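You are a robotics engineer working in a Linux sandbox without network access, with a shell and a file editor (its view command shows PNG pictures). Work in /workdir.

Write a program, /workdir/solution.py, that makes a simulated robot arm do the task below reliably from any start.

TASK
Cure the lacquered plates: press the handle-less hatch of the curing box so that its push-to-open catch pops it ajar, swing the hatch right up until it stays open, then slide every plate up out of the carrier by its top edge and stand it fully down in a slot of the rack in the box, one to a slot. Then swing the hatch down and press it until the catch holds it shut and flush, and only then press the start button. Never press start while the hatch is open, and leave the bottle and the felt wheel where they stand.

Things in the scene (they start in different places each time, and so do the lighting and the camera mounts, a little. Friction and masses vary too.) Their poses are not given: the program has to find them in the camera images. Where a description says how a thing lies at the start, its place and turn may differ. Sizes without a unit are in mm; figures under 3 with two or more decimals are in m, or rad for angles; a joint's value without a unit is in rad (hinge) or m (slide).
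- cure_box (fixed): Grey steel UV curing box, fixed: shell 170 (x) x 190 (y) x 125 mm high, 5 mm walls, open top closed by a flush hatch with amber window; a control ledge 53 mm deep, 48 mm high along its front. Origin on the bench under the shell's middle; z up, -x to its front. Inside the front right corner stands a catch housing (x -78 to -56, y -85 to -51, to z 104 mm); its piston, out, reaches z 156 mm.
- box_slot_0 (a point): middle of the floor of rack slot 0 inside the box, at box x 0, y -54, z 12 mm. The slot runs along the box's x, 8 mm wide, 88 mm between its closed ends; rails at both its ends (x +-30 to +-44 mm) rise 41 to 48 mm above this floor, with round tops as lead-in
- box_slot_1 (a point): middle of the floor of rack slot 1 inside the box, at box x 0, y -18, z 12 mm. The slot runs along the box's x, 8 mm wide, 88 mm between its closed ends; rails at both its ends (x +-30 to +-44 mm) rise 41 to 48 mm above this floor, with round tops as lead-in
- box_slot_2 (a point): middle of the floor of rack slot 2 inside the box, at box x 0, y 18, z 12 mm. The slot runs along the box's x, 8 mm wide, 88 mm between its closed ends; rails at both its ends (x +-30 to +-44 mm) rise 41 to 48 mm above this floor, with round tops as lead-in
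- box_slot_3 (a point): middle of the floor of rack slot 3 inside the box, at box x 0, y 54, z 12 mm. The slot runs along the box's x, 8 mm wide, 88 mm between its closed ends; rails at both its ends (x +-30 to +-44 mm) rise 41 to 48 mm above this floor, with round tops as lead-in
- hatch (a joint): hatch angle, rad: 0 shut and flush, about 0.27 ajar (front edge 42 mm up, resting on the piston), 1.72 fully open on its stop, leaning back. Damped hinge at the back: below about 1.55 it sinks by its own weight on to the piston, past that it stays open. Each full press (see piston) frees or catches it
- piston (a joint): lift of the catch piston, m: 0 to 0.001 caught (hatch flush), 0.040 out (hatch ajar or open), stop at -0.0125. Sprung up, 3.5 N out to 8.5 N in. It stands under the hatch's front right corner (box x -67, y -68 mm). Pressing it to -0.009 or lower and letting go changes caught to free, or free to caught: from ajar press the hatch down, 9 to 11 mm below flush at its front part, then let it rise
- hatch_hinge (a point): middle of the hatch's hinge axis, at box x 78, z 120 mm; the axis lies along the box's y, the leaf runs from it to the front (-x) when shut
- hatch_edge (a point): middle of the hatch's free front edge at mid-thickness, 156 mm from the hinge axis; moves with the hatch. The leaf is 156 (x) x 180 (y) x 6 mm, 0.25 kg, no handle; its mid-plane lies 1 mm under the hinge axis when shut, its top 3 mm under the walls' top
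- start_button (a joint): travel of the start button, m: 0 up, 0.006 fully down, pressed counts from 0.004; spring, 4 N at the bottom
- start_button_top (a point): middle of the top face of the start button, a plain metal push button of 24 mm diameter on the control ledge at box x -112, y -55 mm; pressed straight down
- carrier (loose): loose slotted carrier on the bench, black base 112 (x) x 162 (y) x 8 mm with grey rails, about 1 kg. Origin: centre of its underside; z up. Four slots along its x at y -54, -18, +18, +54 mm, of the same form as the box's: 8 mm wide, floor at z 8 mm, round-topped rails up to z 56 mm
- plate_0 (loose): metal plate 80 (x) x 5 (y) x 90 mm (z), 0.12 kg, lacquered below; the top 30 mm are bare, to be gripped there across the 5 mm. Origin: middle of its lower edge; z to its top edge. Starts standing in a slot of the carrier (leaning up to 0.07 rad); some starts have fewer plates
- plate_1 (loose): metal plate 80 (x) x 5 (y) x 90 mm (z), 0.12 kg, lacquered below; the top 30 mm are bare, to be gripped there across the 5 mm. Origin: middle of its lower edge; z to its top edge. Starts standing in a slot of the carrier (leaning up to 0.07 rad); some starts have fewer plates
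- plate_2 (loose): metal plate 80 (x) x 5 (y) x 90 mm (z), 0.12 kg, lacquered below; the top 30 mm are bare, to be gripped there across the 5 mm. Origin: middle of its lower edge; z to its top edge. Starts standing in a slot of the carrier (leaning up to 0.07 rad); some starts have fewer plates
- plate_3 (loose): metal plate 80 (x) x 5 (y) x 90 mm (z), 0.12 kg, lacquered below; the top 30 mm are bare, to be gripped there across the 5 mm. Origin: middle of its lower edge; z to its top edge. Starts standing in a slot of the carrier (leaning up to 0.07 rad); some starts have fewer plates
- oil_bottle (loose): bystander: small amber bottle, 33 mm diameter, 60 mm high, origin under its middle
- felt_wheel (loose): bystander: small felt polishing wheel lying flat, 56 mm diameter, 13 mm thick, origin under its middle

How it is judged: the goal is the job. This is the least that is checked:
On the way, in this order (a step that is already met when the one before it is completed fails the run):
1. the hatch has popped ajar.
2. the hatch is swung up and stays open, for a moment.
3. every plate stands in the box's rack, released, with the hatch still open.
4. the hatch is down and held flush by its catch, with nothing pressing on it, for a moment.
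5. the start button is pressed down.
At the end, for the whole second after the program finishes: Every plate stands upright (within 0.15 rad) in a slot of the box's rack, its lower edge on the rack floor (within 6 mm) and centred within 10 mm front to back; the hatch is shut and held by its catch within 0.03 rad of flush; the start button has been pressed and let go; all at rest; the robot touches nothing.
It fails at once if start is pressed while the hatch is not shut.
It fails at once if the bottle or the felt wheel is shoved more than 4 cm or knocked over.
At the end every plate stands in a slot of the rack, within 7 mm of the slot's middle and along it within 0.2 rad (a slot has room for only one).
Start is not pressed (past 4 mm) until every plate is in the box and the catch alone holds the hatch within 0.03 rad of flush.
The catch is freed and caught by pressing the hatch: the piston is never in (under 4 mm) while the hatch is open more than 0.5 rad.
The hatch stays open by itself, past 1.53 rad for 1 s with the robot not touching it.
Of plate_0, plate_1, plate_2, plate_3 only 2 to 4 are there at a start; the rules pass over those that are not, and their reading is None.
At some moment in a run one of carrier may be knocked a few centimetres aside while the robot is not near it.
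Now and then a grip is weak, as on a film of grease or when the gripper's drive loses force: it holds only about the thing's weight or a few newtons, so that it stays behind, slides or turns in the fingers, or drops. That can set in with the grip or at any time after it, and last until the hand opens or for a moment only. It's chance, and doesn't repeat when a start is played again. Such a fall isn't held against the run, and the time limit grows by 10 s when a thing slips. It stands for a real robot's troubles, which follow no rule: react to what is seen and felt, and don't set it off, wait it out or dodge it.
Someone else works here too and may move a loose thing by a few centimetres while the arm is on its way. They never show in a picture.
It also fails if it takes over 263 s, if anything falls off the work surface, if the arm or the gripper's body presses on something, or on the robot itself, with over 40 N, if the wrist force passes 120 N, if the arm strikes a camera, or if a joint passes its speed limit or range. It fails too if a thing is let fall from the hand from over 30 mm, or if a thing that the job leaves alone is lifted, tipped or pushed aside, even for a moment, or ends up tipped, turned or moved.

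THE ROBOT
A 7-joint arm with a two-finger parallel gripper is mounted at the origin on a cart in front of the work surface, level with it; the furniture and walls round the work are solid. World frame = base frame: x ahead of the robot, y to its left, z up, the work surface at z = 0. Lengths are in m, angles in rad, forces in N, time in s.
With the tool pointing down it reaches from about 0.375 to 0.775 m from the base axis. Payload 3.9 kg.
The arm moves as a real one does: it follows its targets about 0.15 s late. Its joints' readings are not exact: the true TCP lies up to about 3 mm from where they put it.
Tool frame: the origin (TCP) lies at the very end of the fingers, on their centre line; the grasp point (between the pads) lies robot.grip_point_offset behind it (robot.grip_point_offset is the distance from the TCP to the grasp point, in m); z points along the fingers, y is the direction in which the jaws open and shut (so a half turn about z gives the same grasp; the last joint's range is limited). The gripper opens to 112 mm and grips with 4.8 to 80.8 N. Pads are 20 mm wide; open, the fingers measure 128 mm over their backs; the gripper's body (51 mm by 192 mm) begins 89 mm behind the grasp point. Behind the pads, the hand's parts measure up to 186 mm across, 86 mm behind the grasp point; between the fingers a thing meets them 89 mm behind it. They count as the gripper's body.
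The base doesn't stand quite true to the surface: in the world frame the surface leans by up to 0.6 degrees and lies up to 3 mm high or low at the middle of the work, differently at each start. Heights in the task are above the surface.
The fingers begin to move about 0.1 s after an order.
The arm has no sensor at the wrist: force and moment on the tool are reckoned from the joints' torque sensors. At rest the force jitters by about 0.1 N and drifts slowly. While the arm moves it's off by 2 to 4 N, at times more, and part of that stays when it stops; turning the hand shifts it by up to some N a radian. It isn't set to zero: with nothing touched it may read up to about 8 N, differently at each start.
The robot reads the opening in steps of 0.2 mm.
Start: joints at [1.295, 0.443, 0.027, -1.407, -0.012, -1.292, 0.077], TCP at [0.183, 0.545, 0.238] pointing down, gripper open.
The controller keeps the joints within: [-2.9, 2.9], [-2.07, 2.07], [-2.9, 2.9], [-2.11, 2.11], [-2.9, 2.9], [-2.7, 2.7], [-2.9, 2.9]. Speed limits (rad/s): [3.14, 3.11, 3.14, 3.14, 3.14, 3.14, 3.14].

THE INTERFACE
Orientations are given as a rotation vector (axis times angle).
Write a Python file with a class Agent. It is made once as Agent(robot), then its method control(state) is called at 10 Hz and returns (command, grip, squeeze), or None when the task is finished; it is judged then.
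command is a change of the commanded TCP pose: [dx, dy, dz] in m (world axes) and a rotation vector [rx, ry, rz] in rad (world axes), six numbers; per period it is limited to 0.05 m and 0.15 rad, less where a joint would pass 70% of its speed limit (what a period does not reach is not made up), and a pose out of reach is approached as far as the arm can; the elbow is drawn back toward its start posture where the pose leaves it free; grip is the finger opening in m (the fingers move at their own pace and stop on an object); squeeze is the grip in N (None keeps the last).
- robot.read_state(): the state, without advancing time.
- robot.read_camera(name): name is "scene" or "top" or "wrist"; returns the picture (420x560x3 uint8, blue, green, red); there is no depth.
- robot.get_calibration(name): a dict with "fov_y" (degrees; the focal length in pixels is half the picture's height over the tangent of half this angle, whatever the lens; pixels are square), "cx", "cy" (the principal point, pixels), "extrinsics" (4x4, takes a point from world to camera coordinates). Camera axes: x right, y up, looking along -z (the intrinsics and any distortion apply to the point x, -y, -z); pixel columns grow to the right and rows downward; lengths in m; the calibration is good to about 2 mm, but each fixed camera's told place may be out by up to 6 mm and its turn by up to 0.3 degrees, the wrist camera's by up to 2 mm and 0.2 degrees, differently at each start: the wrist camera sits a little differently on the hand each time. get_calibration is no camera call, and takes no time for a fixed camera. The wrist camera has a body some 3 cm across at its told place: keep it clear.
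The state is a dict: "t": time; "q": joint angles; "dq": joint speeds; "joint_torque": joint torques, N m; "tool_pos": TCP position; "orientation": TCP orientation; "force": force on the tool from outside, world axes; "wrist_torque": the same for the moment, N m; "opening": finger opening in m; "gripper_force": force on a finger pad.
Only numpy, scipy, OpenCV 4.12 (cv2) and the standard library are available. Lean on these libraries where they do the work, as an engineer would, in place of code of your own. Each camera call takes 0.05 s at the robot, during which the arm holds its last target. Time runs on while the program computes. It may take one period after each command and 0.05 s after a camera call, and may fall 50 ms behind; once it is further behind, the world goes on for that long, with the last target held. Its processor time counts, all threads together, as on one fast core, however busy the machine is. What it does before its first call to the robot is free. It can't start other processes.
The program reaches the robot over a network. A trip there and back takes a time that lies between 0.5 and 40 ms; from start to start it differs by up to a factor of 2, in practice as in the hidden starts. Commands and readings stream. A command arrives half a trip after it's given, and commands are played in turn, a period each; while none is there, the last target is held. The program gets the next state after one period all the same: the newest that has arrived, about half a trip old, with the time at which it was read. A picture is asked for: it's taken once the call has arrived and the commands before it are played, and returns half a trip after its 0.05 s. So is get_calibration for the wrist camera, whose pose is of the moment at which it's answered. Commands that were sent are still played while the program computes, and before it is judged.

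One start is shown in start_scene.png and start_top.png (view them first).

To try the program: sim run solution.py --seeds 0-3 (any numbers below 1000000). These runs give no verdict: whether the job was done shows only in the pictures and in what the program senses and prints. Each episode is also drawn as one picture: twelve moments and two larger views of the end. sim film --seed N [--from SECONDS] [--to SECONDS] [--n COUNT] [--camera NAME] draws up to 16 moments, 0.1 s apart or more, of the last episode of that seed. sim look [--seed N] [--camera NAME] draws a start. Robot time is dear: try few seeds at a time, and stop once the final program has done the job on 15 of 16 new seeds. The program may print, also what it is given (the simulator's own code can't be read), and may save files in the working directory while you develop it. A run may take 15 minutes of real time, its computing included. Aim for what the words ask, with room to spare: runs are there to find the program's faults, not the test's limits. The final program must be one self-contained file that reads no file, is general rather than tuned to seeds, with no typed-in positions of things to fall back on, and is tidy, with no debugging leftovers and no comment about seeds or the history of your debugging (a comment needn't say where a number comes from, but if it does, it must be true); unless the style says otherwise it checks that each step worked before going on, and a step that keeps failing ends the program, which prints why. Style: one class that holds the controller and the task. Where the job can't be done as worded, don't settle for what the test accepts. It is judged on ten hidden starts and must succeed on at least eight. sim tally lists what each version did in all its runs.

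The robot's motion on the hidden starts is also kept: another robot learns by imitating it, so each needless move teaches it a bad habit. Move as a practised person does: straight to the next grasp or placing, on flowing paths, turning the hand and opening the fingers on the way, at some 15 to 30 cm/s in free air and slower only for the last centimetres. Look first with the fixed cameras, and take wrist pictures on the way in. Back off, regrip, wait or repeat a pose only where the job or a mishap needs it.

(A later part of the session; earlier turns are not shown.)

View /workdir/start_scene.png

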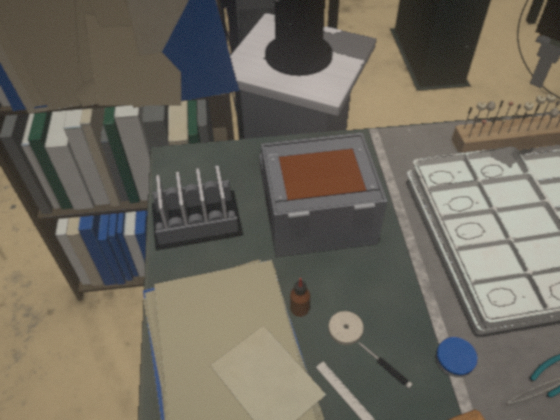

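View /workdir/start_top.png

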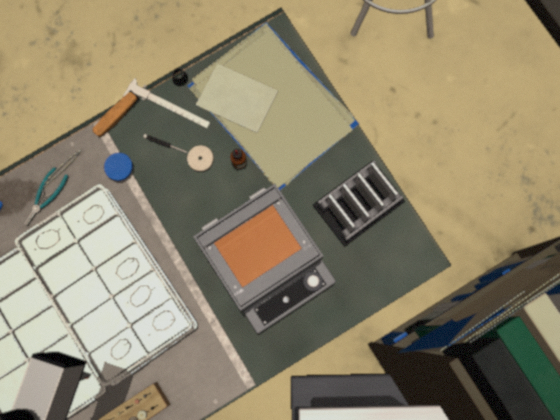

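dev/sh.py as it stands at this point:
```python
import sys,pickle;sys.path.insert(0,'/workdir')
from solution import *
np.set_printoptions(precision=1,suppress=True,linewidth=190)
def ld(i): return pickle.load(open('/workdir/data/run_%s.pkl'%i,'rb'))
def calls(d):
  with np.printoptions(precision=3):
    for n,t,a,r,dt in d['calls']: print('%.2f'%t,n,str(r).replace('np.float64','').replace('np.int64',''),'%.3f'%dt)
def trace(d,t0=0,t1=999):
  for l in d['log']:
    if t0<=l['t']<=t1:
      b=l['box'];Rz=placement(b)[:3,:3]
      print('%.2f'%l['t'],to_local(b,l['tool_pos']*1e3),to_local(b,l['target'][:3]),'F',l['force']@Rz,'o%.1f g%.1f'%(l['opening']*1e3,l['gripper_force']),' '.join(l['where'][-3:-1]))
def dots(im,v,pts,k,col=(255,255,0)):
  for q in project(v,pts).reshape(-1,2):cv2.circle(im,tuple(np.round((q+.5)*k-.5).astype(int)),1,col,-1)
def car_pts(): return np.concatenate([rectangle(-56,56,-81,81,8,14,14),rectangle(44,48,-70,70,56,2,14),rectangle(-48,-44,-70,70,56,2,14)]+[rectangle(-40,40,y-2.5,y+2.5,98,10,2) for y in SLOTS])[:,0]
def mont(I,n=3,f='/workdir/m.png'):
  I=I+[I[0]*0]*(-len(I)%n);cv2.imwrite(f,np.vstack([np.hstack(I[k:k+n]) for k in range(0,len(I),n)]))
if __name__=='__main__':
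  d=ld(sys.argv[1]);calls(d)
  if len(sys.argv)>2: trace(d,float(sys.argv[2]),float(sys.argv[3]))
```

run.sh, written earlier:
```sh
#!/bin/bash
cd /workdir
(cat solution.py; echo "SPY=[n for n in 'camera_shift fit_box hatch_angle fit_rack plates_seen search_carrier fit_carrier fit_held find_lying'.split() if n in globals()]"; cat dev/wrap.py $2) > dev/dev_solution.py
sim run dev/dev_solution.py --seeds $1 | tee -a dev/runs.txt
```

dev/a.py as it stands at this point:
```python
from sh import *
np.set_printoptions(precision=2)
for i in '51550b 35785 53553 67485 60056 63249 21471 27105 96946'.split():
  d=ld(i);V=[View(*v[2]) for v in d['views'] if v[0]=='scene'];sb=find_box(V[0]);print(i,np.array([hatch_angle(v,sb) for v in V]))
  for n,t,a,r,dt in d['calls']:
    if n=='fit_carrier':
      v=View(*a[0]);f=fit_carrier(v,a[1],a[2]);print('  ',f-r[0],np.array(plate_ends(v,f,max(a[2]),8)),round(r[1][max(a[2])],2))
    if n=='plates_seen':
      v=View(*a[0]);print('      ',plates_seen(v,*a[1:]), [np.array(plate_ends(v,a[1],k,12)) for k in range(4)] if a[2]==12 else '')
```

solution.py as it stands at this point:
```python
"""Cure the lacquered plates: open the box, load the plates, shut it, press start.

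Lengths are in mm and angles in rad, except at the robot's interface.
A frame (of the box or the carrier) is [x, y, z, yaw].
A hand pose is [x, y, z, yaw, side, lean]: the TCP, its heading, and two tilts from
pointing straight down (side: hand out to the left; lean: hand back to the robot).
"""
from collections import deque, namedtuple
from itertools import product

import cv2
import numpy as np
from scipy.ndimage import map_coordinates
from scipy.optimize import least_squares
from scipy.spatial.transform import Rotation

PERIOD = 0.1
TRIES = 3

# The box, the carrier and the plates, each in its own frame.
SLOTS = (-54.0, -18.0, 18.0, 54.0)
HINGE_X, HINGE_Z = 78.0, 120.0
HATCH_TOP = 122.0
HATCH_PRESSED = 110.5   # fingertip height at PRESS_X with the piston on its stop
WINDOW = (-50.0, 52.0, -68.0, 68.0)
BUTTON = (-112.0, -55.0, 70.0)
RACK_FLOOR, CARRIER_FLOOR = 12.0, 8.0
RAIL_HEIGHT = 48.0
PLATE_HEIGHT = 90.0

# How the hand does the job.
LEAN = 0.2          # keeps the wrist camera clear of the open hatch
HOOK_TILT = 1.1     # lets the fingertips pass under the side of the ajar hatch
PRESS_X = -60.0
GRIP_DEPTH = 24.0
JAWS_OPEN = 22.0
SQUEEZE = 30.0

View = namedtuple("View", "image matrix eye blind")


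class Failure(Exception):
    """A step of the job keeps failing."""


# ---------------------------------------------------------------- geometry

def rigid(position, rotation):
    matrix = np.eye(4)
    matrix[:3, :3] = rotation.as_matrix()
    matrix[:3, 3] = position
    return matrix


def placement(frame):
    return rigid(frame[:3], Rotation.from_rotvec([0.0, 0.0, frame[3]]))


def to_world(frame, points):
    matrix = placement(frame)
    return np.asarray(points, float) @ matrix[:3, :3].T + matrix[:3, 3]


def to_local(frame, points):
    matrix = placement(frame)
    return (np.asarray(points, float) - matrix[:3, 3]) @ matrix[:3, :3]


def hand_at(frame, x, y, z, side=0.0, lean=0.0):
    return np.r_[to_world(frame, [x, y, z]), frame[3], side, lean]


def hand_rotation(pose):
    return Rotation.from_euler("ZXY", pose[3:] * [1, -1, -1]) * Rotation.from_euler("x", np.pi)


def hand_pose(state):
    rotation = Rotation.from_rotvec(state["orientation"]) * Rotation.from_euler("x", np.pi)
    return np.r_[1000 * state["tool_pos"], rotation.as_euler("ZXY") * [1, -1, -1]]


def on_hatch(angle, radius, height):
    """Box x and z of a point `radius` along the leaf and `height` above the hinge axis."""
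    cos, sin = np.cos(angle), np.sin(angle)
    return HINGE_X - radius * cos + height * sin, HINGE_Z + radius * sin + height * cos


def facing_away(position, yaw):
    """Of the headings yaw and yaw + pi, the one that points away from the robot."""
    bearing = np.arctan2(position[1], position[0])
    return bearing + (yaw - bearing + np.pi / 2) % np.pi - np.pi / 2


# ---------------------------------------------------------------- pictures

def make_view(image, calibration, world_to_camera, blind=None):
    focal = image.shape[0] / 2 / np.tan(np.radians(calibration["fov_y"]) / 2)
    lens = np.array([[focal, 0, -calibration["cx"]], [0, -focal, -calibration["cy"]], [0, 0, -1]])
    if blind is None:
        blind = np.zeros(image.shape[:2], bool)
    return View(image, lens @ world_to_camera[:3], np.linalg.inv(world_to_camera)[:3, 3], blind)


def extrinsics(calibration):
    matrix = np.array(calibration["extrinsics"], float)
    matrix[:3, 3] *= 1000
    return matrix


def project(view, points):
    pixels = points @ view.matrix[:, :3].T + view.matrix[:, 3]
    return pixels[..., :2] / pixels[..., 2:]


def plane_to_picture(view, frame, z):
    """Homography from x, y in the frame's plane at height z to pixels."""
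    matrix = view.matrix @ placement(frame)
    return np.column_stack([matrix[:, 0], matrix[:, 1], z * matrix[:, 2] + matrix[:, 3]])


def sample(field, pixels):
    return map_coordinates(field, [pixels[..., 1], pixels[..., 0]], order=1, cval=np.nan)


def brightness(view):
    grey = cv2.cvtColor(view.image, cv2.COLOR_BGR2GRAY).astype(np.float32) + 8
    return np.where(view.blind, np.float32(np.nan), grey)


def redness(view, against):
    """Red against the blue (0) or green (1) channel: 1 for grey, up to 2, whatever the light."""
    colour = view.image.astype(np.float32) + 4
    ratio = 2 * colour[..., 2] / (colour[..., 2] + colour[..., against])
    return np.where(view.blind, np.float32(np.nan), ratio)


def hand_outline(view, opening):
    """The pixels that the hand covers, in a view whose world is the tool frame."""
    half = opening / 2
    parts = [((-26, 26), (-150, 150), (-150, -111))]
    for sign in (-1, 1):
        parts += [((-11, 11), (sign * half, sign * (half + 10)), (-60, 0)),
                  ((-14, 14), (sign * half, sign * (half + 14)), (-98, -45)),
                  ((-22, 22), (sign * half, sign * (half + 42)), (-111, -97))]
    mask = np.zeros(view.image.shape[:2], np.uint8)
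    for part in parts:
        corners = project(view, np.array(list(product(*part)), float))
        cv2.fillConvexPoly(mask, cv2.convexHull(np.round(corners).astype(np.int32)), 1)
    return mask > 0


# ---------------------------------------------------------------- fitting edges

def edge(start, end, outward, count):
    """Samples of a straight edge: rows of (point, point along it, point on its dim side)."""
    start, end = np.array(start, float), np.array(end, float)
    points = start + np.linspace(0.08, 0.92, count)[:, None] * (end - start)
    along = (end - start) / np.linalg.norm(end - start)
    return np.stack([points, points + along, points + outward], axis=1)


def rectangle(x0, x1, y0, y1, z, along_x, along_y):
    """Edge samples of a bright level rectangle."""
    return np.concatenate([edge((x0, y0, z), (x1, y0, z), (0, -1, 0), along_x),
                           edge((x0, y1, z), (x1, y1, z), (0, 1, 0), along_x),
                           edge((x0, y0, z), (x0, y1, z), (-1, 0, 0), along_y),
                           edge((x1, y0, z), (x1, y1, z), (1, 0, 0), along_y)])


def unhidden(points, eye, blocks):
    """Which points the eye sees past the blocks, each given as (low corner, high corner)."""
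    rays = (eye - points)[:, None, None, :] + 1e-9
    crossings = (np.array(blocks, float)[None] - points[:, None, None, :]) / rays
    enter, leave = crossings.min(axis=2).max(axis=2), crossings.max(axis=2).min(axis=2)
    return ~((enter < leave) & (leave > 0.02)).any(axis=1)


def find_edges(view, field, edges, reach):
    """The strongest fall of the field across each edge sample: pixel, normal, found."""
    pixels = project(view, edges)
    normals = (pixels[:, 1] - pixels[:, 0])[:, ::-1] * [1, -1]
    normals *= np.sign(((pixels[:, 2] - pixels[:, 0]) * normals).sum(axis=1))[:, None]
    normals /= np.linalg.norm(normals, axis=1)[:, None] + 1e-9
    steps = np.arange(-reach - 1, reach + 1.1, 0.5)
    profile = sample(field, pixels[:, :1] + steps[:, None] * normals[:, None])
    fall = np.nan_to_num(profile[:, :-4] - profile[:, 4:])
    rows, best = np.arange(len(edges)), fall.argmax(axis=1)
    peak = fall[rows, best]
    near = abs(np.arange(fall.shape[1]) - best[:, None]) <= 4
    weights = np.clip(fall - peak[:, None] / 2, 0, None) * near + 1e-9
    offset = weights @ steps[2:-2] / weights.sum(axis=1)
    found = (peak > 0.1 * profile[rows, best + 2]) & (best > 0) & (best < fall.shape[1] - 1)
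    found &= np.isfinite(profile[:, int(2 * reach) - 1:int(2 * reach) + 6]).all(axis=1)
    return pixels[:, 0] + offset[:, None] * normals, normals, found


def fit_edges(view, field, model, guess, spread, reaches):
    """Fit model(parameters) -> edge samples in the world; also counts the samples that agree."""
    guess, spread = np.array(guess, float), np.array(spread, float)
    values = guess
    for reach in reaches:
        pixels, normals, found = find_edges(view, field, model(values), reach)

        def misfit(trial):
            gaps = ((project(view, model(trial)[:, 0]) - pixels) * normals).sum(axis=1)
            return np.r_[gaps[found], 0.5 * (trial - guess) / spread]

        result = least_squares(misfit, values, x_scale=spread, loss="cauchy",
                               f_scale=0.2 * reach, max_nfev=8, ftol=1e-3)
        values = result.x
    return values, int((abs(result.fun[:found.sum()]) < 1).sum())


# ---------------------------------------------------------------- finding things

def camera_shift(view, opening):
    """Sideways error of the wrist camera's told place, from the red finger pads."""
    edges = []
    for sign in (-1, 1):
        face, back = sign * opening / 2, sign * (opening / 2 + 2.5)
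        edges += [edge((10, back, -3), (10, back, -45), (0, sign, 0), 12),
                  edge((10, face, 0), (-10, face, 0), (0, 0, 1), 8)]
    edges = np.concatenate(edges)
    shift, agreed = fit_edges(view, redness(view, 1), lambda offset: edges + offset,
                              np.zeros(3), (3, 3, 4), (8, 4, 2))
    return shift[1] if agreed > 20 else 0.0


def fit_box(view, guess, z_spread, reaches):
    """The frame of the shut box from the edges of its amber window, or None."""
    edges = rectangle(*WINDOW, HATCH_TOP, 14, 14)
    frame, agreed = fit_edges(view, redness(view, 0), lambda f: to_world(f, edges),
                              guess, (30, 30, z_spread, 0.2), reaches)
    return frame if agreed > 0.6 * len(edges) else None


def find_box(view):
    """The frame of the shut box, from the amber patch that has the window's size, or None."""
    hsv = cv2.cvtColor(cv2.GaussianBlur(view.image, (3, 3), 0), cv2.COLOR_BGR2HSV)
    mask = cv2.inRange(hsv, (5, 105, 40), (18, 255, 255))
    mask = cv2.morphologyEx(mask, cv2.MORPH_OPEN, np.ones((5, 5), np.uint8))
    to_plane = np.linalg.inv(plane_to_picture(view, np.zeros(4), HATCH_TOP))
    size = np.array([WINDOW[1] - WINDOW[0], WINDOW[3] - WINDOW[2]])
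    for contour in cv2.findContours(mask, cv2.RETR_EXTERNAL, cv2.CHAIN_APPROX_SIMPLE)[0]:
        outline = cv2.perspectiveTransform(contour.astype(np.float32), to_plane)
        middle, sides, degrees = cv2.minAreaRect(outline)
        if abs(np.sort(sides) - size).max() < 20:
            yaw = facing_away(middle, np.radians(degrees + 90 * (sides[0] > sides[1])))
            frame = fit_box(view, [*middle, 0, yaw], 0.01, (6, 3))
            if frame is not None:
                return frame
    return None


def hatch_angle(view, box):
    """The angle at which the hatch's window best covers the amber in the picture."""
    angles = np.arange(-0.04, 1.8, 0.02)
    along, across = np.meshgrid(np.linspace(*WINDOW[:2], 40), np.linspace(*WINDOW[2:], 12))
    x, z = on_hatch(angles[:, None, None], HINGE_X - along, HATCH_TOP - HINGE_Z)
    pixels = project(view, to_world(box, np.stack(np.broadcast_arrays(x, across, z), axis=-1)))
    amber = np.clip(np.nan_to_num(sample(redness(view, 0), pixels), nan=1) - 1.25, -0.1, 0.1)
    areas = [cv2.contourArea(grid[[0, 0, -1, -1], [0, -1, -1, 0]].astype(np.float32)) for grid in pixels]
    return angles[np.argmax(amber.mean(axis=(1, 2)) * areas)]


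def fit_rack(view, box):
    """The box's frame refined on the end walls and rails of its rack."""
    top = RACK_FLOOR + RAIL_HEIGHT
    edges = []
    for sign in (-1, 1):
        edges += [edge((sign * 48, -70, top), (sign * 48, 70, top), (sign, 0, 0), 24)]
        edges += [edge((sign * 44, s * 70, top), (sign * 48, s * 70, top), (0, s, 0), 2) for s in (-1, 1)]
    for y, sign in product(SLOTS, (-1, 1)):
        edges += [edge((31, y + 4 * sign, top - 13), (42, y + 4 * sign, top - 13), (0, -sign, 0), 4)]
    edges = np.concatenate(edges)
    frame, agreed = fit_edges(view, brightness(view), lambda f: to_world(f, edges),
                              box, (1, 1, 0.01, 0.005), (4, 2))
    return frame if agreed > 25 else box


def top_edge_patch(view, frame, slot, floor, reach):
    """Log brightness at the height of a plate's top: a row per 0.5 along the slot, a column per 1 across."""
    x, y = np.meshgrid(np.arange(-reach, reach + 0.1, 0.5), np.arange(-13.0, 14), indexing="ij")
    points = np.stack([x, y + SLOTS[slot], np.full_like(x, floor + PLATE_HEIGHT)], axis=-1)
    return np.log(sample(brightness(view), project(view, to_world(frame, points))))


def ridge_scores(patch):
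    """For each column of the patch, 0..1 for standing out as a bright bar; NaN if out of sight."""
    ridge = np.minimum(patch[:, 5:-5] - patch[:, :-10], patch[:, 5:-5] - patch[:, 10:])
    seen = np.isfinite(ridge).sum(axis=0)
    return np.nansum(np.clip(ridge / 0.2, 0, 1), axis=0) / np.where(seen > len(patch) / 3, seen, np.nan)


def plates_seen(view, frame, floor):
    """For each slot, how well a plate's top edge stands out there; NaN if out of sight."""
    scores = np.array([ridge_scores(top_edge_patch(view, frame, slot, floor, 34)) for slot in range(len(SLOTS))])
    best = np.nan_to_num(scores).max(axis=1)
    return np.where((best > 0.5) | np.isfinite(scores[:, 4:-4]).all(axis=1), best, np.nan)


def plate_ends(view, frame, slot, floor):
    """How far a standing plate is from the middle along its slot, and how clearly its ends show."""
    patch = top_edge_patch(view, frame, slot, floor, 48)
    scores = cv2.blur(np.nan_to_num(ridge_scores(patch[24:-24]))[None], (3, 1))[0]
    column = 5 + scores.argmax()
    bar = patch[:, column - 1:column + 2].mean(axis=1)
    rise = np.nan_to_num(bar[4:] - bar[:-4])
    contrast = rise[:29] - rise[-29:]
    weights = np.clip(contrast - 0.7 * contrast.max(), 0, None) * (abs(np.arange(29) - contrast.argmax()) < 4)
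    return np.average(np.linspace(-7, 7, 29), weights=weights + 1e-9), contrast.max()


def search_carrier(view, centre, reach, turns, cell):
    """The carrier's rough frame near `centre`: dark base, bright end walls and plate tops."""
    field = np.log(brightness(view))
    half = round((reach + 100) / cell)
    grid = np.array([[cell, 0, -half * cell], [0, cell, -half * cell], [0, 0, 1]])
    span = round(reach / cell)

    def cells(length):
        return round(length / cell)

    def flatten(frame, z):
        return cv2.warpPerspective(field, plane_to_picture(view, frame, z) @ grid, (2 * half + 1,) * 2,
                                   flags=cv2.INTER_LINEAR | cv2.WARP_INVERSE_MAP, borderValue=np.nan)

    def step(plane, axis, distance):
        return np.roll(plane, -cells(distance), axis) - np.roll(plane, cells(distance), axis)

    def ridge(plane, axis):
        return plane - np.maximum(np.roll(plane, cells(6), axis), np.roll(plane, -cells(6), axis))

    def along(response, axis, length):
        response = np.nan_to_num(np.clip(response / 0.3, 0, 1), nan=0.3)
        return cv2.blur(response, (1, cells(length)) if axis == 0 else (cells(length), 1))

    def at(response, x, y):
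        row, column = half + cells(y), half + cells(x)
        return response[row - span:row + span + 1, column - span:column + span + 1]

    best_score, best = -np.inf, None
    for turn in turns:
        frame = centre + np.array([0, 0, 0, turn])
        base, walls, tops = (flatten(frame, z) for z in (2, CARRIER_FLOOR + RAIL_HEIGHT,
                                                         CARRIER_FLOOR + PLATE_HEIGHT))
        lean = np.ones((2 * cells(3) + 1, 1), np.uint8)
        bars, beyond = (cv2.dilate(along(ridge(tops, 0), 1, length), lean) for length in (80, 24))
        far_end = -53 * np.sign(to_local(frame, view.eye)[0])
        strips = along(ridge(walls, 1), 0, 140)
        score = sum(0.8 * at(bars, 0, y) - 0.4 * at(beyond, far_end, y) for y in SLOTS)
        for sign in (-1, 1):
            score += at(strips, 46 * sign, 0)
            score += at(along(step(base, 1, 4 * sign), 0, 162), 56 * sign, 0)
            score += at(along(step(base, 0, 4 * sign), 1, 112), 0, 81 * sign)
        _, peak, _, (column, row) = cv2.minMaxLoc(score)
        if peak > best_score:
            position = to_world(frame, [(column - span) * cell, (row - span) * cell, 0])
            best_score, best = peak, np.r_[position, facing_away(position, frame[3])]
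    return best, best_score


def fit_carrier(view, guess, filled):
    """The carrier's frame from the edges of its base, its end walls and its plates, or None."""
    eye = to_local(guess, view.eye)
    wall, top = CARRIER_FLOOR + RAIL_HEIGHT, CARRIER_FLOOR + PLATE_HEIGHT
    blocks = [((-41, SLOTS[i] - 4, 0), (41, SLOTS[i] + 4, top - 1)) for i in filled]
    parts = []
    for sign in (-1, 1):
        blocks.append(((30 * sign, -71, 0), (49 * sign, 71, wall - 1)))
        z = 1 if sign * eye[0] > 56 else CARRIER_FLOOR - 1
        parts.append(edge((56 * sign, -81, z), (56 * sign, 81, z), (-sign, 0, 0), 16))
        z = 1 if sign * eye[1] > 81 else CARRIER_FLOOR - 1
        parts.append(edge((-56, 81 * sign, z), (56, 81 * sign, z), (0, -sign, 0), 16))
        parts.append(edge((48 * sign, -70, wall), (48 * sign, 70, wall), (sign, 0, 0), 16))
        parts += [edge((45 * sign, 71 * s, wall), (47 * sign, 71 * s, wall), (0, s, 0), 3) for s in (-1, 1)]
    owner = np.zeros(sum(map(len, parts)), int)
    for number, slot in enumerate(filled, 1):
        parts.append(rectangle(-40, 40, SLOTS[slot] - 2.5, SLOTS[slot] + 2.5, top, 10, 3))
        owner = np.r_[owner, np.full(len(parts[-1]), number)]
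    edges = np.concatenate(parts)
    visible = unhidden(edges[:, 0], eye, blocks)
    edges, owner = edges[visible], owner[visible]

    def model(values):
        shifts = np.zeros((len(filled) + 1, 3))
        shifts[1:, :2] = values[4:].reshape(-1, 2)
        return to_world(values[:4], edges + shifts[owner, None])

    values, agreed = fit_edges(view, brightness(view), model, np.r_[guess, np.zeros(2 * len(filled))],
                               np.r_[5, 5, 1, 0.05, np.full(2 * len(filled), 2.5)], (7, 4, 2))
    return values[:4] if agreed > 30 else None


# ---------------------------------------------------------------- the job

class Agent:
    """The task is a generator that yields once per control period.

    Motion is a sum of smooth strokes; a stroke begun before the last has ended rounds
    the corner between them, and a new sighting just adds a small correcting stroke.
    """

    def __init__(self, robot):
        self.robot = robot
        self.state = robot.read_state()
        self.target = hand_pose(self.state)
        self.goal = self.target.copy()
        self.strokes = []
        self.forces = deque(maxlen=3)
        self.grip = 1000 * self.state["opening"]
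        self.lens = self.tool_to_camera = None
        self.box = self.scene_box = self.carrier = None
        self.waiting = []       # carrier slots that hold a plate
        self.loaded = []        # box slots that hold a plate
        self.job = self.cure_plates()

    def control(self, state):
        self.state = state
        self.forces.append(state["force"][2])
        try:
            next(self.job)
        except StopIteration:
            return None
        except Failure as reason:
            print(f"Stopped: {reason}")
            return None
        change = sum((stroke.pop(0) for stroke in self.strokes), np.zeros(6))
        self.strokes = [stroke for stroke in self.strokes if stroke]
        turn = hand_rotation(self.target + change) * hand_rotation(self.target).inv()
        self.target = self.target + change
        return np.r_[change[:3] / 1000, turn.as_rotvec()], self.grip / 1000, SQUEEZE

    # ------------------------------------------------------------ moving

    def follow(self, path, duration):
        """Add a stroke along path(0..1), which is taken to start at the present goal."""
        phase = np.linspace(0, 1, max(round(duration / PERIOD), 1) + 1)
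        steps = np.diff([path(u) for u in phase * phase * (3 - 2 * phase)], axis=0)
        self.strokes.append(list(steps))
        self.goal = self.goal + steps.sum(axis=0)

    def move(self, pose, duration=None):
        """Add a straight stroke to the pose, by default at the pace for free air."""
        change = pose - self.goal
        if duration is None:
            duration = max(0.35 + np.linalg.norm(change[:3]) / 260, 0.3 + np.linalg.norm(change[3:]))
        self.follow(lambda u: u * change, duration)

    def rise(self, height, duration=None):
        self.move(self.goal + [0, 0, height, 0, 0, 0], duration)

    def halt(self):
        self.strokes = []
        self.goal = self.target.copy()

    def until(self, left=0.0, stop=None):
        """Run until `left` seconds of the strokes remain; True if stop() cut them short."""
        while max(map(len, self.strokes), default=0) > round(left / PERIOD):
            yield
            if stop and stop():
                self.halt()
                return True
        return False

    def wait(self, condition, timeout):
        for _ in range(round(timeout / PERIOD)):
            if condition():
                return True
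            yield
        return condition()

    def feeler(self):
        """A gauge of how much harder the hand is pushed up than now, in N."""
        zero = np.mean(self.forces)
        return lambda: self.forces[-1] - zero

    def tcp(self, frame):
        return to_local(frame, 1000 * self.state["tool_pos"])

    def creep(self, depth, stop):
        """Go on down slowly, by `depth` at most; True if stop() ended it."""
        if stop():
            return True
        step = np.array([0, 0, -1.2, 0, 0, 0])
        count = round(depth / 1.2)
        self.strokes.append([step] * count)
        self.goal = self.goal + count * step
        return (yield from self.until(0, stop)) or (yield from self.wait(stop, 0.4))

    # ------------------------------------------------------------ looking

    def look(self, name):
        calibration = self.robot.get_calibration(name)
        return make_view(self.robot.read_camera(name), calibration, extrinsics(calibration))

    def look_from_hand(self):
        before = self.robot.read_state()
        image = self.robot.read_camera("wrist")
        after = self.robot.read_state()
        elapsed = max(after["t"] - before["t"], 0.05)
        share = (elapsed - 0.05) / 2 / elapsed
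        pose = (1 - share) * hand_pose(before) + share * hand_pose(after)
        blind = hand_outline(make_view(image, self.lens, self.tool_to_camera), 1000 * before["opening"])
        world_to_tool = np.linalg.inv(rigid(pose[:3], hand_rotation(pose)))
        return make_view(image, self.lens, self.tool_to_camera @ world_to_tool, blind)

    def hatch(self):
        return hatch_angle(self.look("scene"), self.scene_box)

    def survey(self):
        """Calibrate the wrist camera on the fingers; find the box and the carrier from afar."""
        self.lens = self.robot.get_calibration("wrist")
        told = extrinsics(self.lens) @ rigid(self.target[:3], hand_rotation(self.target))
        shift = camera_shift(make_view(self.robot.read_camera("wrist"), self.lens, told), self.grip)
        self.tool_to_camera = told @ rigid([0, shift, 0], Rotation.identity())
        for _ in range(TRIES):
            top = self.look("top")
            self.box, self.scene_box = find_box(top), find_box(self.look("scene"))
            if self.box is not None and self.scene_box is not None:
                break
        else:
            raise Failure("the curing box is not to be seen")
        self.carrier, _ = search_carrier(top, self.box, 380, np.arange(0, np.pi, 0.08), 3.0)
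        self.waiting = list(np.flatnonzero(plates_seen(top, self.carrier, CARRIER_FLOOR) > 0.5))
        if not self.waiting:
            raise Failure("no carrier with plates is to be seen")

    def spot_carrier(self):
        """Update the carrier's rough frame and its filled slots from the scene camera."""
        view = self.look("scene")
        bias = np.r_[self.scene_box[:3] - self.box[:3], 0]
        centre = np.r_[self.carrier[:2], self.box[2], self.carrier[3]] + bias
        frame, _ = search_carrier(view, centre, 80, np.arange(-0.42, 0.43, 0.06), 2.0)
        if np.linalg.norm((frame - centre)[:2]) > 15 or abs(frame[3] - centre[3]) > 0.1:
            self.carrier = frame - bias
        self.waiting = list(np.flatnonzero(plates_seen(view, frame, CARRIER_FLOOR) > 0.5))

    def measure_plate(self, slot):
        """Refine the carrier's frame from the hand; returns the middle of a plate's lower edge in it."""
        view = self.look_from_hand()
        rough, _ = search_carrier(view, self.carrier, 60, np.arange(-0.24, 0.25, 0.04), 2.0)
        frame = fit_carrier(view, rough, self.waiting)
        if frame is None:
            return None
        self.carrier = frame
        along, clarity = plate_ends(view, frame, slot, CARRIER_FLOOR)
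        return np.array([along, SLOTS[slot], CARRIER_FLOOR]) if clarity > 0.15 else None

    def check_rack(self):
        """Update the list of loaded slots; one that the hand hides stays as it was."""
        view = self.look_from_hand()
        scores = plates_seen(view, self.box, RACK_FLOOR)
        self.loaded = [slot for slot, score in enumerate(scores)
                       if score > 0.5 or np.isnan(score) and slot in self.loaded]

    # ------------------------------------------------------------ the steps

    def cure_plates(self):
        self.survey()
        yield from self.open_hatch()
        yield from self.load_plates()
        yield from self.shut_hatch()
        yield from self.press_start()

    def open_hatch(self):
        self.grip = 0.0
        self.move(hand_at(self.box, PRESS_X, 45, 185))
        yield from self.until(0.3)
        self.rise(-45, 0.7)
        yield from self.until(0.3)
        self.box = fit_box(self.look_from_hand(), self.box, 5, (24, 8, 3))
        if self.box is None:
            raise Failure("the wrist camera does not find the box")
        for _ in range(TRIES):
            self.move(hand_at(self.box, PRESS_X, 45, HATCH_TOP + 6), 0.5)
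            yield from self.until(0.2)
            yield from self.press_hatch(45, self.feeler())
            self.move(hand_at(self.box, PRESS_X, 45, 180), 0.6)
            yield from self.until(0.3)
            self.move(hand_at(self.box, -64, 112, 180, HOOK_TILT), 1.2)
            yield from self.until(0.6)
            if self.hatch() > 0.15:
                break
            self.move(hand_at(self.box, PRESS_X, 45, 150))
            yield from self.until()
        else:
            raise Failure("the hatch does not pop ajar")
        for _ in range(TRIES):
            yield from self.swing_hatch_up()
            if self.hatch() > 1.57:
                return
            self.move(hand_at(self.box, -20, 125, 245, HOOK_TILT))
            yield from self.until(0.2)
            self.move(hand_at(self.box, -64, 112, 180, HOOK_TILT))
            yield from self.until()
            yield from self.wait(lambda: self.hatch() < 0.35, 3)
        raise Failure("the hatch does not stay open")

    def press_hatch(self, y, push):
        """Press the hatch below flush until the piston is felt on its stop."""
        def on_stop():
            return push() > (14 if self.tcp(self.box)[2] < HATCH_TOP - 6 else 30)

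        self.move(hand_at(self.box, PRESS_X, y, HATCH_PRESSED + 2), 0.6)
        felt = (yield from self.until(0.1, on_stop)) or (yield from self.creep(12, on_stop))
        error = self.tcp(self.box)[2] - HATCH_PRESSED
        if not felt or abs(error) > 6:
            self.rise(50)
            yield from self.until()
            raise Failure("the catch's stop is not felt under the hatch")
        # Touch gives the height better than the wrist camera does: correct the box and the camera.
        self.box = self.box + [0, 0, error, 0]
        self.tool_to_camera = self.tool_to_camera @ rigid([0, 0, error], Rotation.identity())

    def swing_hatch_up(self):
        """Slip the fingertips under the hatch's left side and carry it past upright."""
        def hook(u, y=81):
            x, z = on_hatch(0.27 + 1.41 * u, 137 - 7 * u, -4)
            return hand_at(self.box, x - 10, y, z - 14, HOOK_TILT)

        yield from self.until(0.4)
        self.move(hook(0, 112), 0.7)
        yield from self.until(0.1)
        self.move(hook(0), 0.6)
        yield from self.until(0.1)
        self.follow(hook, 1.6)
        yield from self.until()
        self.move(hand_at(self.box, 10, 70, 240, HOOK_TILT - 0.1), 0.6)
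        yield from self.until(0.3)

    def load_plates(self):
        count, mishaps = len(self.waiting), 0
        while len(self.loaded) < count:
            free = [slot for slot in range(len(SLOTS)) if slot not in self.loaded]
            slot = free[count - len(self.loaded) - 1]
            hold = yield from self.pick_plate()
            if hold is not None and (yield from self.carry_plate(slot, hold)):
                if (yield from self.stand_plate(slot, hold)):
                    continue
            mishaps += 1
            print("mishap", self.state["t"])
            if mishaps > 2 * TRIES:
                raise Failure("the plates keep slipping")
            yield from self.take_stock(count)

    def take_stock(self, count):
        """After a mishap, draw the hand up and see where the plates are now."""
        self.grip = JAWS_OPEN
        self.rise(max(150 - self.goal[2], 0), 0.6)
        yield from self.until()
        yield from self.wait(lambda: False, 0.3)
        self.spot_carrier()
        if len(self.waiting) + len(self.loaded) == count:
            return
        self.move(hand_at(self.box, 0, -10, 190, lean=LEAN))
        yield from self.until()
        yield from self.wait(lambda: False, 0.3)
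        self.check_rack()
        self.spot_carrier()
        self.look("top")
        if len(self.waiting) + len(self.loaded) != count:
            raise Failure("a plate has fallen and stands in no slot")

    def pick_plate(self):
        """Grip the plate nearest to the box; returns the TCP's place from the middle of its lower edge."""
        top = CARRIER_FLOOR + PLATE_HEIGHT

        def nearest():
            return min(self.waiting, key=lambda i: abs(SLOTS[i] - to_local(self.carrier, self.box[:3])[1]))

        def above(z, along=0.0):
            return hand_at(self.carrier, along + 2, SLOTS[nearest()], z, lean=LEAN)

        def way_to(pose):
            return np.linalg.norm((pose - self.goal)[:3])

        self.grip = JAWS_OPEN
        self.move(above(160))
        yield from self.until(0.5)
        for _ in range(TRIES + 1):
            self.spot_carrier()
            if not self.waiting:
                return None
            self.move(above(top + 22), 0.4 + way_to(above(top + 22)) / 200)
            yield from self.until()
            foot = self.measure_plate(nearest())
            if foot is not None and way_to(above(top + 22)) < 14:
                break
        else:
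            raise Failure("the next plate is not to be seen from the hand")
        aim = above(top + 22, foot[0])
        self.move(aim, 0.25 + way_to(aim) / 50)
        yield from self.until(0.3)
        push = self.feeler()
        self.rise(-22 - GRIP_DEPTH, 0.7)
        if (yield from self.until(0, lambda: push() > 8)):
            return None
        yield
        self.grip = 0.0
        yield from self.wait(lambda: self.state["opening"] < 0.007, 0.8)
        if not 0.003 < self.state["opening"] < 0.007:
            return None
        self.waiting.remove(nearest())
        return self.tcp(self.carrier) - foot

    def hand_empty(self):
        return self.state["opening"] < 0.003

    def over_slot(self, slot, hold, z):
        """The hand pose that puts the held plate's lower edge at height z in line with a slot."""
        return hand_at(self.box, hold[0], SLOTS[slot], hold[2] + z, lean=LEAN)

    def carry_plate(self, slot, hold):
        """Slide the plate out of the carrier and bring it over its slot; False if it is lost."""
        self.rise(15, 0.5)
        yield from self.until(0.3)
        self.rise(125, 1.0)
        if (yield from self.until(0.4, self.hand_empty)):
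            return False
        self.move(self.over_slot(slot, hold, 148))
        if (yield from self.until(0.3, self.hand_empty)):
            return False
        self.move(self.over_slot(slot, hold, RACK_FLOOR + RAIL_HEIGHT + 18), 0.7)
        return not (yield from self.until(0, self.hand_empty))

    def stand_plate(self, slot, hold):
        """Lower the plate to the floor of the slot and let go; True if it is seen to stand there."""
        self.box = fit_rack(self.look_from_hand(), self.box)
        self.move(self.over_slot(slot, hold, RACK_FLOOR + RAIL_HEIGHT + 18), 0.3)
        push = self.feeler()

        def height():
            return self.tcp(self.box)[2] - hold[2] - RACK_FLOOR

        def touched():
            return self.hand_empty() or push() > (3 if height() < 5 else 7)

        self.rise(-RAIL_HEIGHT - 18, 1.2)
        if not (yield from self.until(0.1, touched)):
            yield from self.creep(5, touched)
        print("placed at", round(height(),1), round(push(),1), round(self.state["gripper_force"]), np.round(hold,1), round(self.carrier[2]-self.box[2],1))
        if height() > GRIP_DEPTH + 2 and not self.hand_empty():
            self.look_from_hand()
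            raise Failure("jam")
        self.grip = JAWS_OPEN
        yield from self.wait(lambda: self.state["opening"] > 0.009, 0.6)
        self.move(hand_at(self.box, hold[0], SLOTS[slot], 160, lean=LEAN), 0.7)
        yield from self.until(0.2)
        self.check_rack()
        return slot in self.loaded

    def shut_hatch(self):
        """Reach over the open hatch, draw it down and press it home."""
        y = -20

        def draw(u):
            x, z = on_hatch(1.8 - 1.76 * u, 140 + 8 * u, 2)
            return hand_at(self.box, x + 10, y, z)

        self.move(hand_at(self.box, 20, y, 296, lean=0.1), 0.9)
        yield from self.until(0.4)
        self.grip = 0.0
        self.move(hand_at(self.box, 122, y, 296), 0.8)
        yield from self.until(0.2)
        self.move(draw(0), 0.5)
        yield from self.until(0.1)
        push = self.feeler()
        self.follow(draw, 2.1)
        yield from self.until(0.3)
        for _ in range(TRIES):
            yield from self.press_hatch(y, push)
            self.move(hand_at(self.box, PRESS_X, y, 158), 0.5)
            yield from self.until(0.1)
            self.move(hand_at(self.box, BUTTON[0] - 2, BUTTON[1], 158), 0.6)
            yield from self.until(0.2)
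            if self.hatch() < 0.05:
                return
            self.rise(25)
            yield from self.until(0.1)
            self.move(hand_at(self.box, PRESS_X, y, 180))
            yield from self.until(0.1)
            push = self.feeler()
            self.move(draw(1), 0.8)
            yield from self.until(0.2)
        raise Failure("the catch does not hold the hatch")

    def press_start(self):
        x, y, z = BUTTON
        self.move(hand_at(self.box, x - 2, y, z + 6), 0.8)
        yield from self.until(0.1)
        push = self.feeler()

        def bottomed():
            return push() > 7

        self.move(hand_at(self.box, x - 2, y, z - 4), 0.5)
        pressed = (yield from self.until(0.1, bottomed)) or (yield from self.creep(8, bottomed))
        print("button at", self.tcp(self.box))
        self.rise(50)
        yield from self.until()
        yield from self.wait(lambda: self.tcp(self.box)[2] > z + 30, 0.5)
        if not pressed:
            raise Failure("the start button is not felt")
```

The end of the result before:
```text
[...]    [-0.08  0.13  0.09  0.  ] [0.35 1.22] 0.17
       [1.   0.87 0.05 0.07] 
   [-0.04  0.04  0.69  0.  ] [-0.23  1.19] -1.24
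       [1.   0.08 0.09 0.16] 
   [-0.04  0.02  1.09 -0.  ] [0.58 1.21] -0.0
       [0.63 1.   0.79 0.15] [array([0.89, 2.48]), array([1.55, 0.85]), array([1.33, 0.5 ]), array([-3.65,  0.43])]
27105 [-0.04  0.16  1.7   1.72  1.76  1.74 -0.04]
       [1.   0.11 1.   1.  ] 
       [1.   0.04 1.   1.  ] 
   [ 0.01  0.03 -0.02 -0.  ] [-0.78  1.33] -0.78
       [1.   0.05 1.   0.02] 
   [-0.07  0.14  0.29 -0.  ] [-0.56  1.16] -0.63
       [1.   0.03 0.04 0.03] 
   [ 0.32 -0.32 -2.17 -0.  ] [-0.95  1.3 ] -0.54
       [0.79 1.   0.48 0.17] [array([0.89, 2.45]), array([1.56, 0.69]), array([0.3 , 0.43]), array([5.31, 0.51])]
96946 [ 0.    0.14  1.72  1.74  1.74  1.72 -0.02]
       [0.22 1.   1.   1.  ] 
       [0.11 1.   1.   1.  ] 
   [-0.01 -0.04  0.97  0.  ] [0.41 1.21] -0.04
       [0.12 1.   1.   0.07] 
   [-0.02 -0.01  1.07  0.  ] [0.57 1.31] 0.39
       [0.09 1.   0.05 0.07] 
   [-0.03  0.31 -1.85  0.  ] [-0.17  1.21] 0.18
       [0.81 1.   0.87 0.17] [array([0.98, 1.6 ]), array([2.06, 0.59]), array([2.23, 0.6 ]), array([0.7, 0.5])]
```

```bash
cd /workdir; python3 - <<'E'
s=open('solution.py').read()
def between(a,b,new):
    global s
    i=s.index(a);j=s.index(b,i) if b else len(s);s=s[:i]+new+s[j:]
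s=s.replace("np.meshgrid(np.linspace(*WINDOW[:2], 40), np.linspace(*WINDOW[2:], 12))","np.meshgrid(np.linspace(*WINDOW[:2], 50), np.linspace(-60, 60, 9))")
between("def plate_ends","def search_carrier",'''def plate_along(view, frame, slot):
    """How far a plate in the carrier stands from the middle of its slot, by its far end; or None."""
    patch = top_edge_patch(view, frame, slot, CARRIER_FLOOR, 46)
    scores = cv2.blur(np.nan_to_num(ridge_scores(patch[20:-20]))[None], (3, 1))[0]
    column = 5 + scores.argmax()
    bar = patch[-25:, column - 1:column + 2].mean(axis=1)
    fall = np.nan_to_num(bar[:-4] - bar[4:])
    if scores.max() < 0.4 or fall.max() < 0.15:
        return None
    places = np.linspace(-5, 5, len(fall))
    weights = np.clip(fall - fall.max() / 2, 0, None)
    return np.average(places, weights=weights * (places > places[weights > 0].max() - 2.6))


''')
s=s.replace('''        along, clarity = plate_ends(view, frame, slot, CARRIER_FLOOR)
        return np.array([along, SLOTS[slot], CARRIER_FLOOR]) if clarity > 0.15 else None
''','''        along = plate_along(view, frame, slot)
        return None if along is None else np.array([along, SLOTS[slot], CARRIER_FLOOR])
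''')
s=s.replace("np.r_[5, 5, 1, 0.05,","np.r_[5, 5, 0.01, 0.05,")
s=s.replace("        centre = np.r_[self.carrier[:2], self.box[2], self.carrier[3]] + bias\n","        self.carrier[2] = self.box[2]\n        centre = self.carrier + bias\n")
s=s.replace("score > 0.5 or np.isnan(score) and slot in self.loaded","score > 0.4 or np.isnan(score) and slot in self.loaded").replace("(best > 0.5) |","(best > 0.4) |").replace("BUTTON = (-112.0, -55.0, 70.0)","BUTTON = (-112.0, -55.0, 70.5)")
open('solution.py','w').write(s)
E
sed -i 's/plate_ends/plate_along/' dev/run.sh
cd dev; cat > a.py <<'E'
from sh import *
np.set_printoptions(precision=2)
I=[]
for i in '51550b 35785 53553 67485 60056 63249 21471 27105 96946'.split():
  d=ld(i);V=[View(*v[2]) for v in d['views'] if v[0]=='scene'];sb=find_box(V[0]);print(i,np.array([hatch_angle(v,sb) for v in V]))
  for n,t,a,r,dt in d['calls']:
    if n=='fit_carrier':
      v=View(*a[0]);g=a[1].copy();g[2]=d['log'][40]['box'][2];f=fit_carrier(v,g,a[2]);al=plate_along(v,f,max(a[2]))
      print('  ',f-r[0],f-g,np.round(al,2),round(r[1][max(a[2])],2))
      if np.abs(f-r[0])[:2].max()>1.2 or np.abs(f-g)[:2].max()>4:
        im=cv2.resize(v.image,None,fx=3,fy=3,interpolation=cv2.INTER_CUBIC);dots(im,v,to_world(f,car_pts()),3);dots(im,v,to_world(g,car_pts()),3,(0,0,255))
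        I.append(cv2.getRectSubPix(im,(700,560),tuple(map(float,3*project(v,f[:3]+[0,0,70])))))
mont(I,3)
E
python3 a.py
```

View /workdir/m.png

```text
51550b [-0.02  0.24  1.7   1.7   1.7   1.7 ]
35785 [0.   0.26 1.68 1.72 1.72 1.72 1.72 1.72 0.  ]
   [-0.14  0.02  3.07 -0.  ] [-2.25  1.08 -0.    0.  ] 0.74 0.41
   [ 0.02 -0.25  4.4  -0.  ] [-1.33  1.59 -0.   -0.  ] 0.82 0.65
   [ 0.06 -0.27  3.71  0.  ] [ 1.23 -2.82 -0.    0.  ] -0.47 -0.95
   [-0.02 -0.11  1.56  0.  ] [ 1.83 -3.35 -0.    0.  ] -0.16 -0.24
   [-0.06 -0.22  4.11  0.  ] [-0.54  0.09 -0.    0.  ] 0.14 -0.21
53553 [-0.02  0.24  1.7   1.7   1.7   1.7   0.  ]
   [-0.02 -0.06  1.74  0.  ] [ 2.58 -3.14 -0.    0.01] -0.85 -1.29
   [-2.    4.26  2.5  -0.  ] [ 1.36  0.59 -0.    0.  ] -1.06 0.02
   [-0.02  0.01  0.93 -0.  ] [-0.42 -0.35  0.   -0.  ] -0.13 -0.48
67485 [0.   0.28 1.72 1.72 1.72 1.74 0.  ]
   [-0.04 -0.03  0.88 -0.  ] [-0.68  1.6  -0.   -0.01] 0.9 0.73
   [-0.03 -0.01  0.86  0.  ] [ 0.35 -1.83  0.    0.  ] 1.18 0.9
   [-0.02 -0.02  0.59 -0.  ] [-0.13 -0.02 -0.   -0.  ] -0.11 -0.37
60056 [0.   0.26 1.72 1.7  1.72 1.72 1.72 0.  ]
   [-0.25 -0.17  5.84 -0.  ] [ 0.98 -0.62 -0.    0.01] 0.12 -0.62
   [ 0.04 -0.64  5.68  0.  ] [ 0.76 -3.39 -0.    0.  ] -0.51 -0.98
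   [-0.6   0.78  5.96 -0.  ] [-0.11  0.76 -0.   -0.01] 5.0 -0.0
   [ 0.01 -0.52  3.67  0.  ] [-0.14  4.11 -0.   -0.01] -4.1 -0.0
63249 [0.   0.26 1.7  1.72 1.72 1.72 0.  ]
   [ 0.11 -0.26  1.97 -0.  ] [-0.42 -0.92 -0.   -0.01] 0.95 0.84
   [-0.04 -0.09  2.41  0.  ] [ 2.48 -3.26 -0.    0.  ] 0.72 0.18
   [-0.09 -0.03  2.46  0.  ] [-0.45 -0.41 -0.   -0.  ] 0.68 0.29
21471 [-0.02  0.26  1.72  1.7   1.72  1.72  0.  ]
   [ 0.08 -0.25  2.81  0.  ] [ 2.44 -3.74 -0.    0.02] 0.42 0.17
   [-0.06  0.02  1.91  0.  ] [ 0.6  -0.07 -0.   -0.02] -0.28 -1.24
   [ 0.09 -0.17  2.35  0.  ] [-0.93  0.63 -0.    0.  ] 0.43 -0.0
27105 [0.   0.26 1.7  1.72 1.72 1.72 0.  ]
   [-0.05 -0.04  1.52 -0.  ] [ 0.37 -1.62 -0.    0.01] -0.37 -0.78
   [ 0.06 -0.22  2.81 -0.  ] [ 1.79 -3.6  -0.    0.  ] 0.01 -0.63
   [ 0.03 -0.07  2.06  0.  ] [-0.05 -0.49 -0.   -0.  ] -0.25 -0.54
96946 [0.   0.26 1.7  1.72 1.72 1.72 0.  ]
   [-0.03  0.01  1.23 -0.  ] [-0.74 -0.5  -0.   -0.01] 0.25 -0.04
   [-0.03 -0.    1.46  0.  ] [-0.29 -1.61 -0.    0.  ] 0.63 0.39
   [-0.08 -0.08  1.6   0.  ] [-0.29 -0.15 -0.   -0.  ] 0.31 0.18
```

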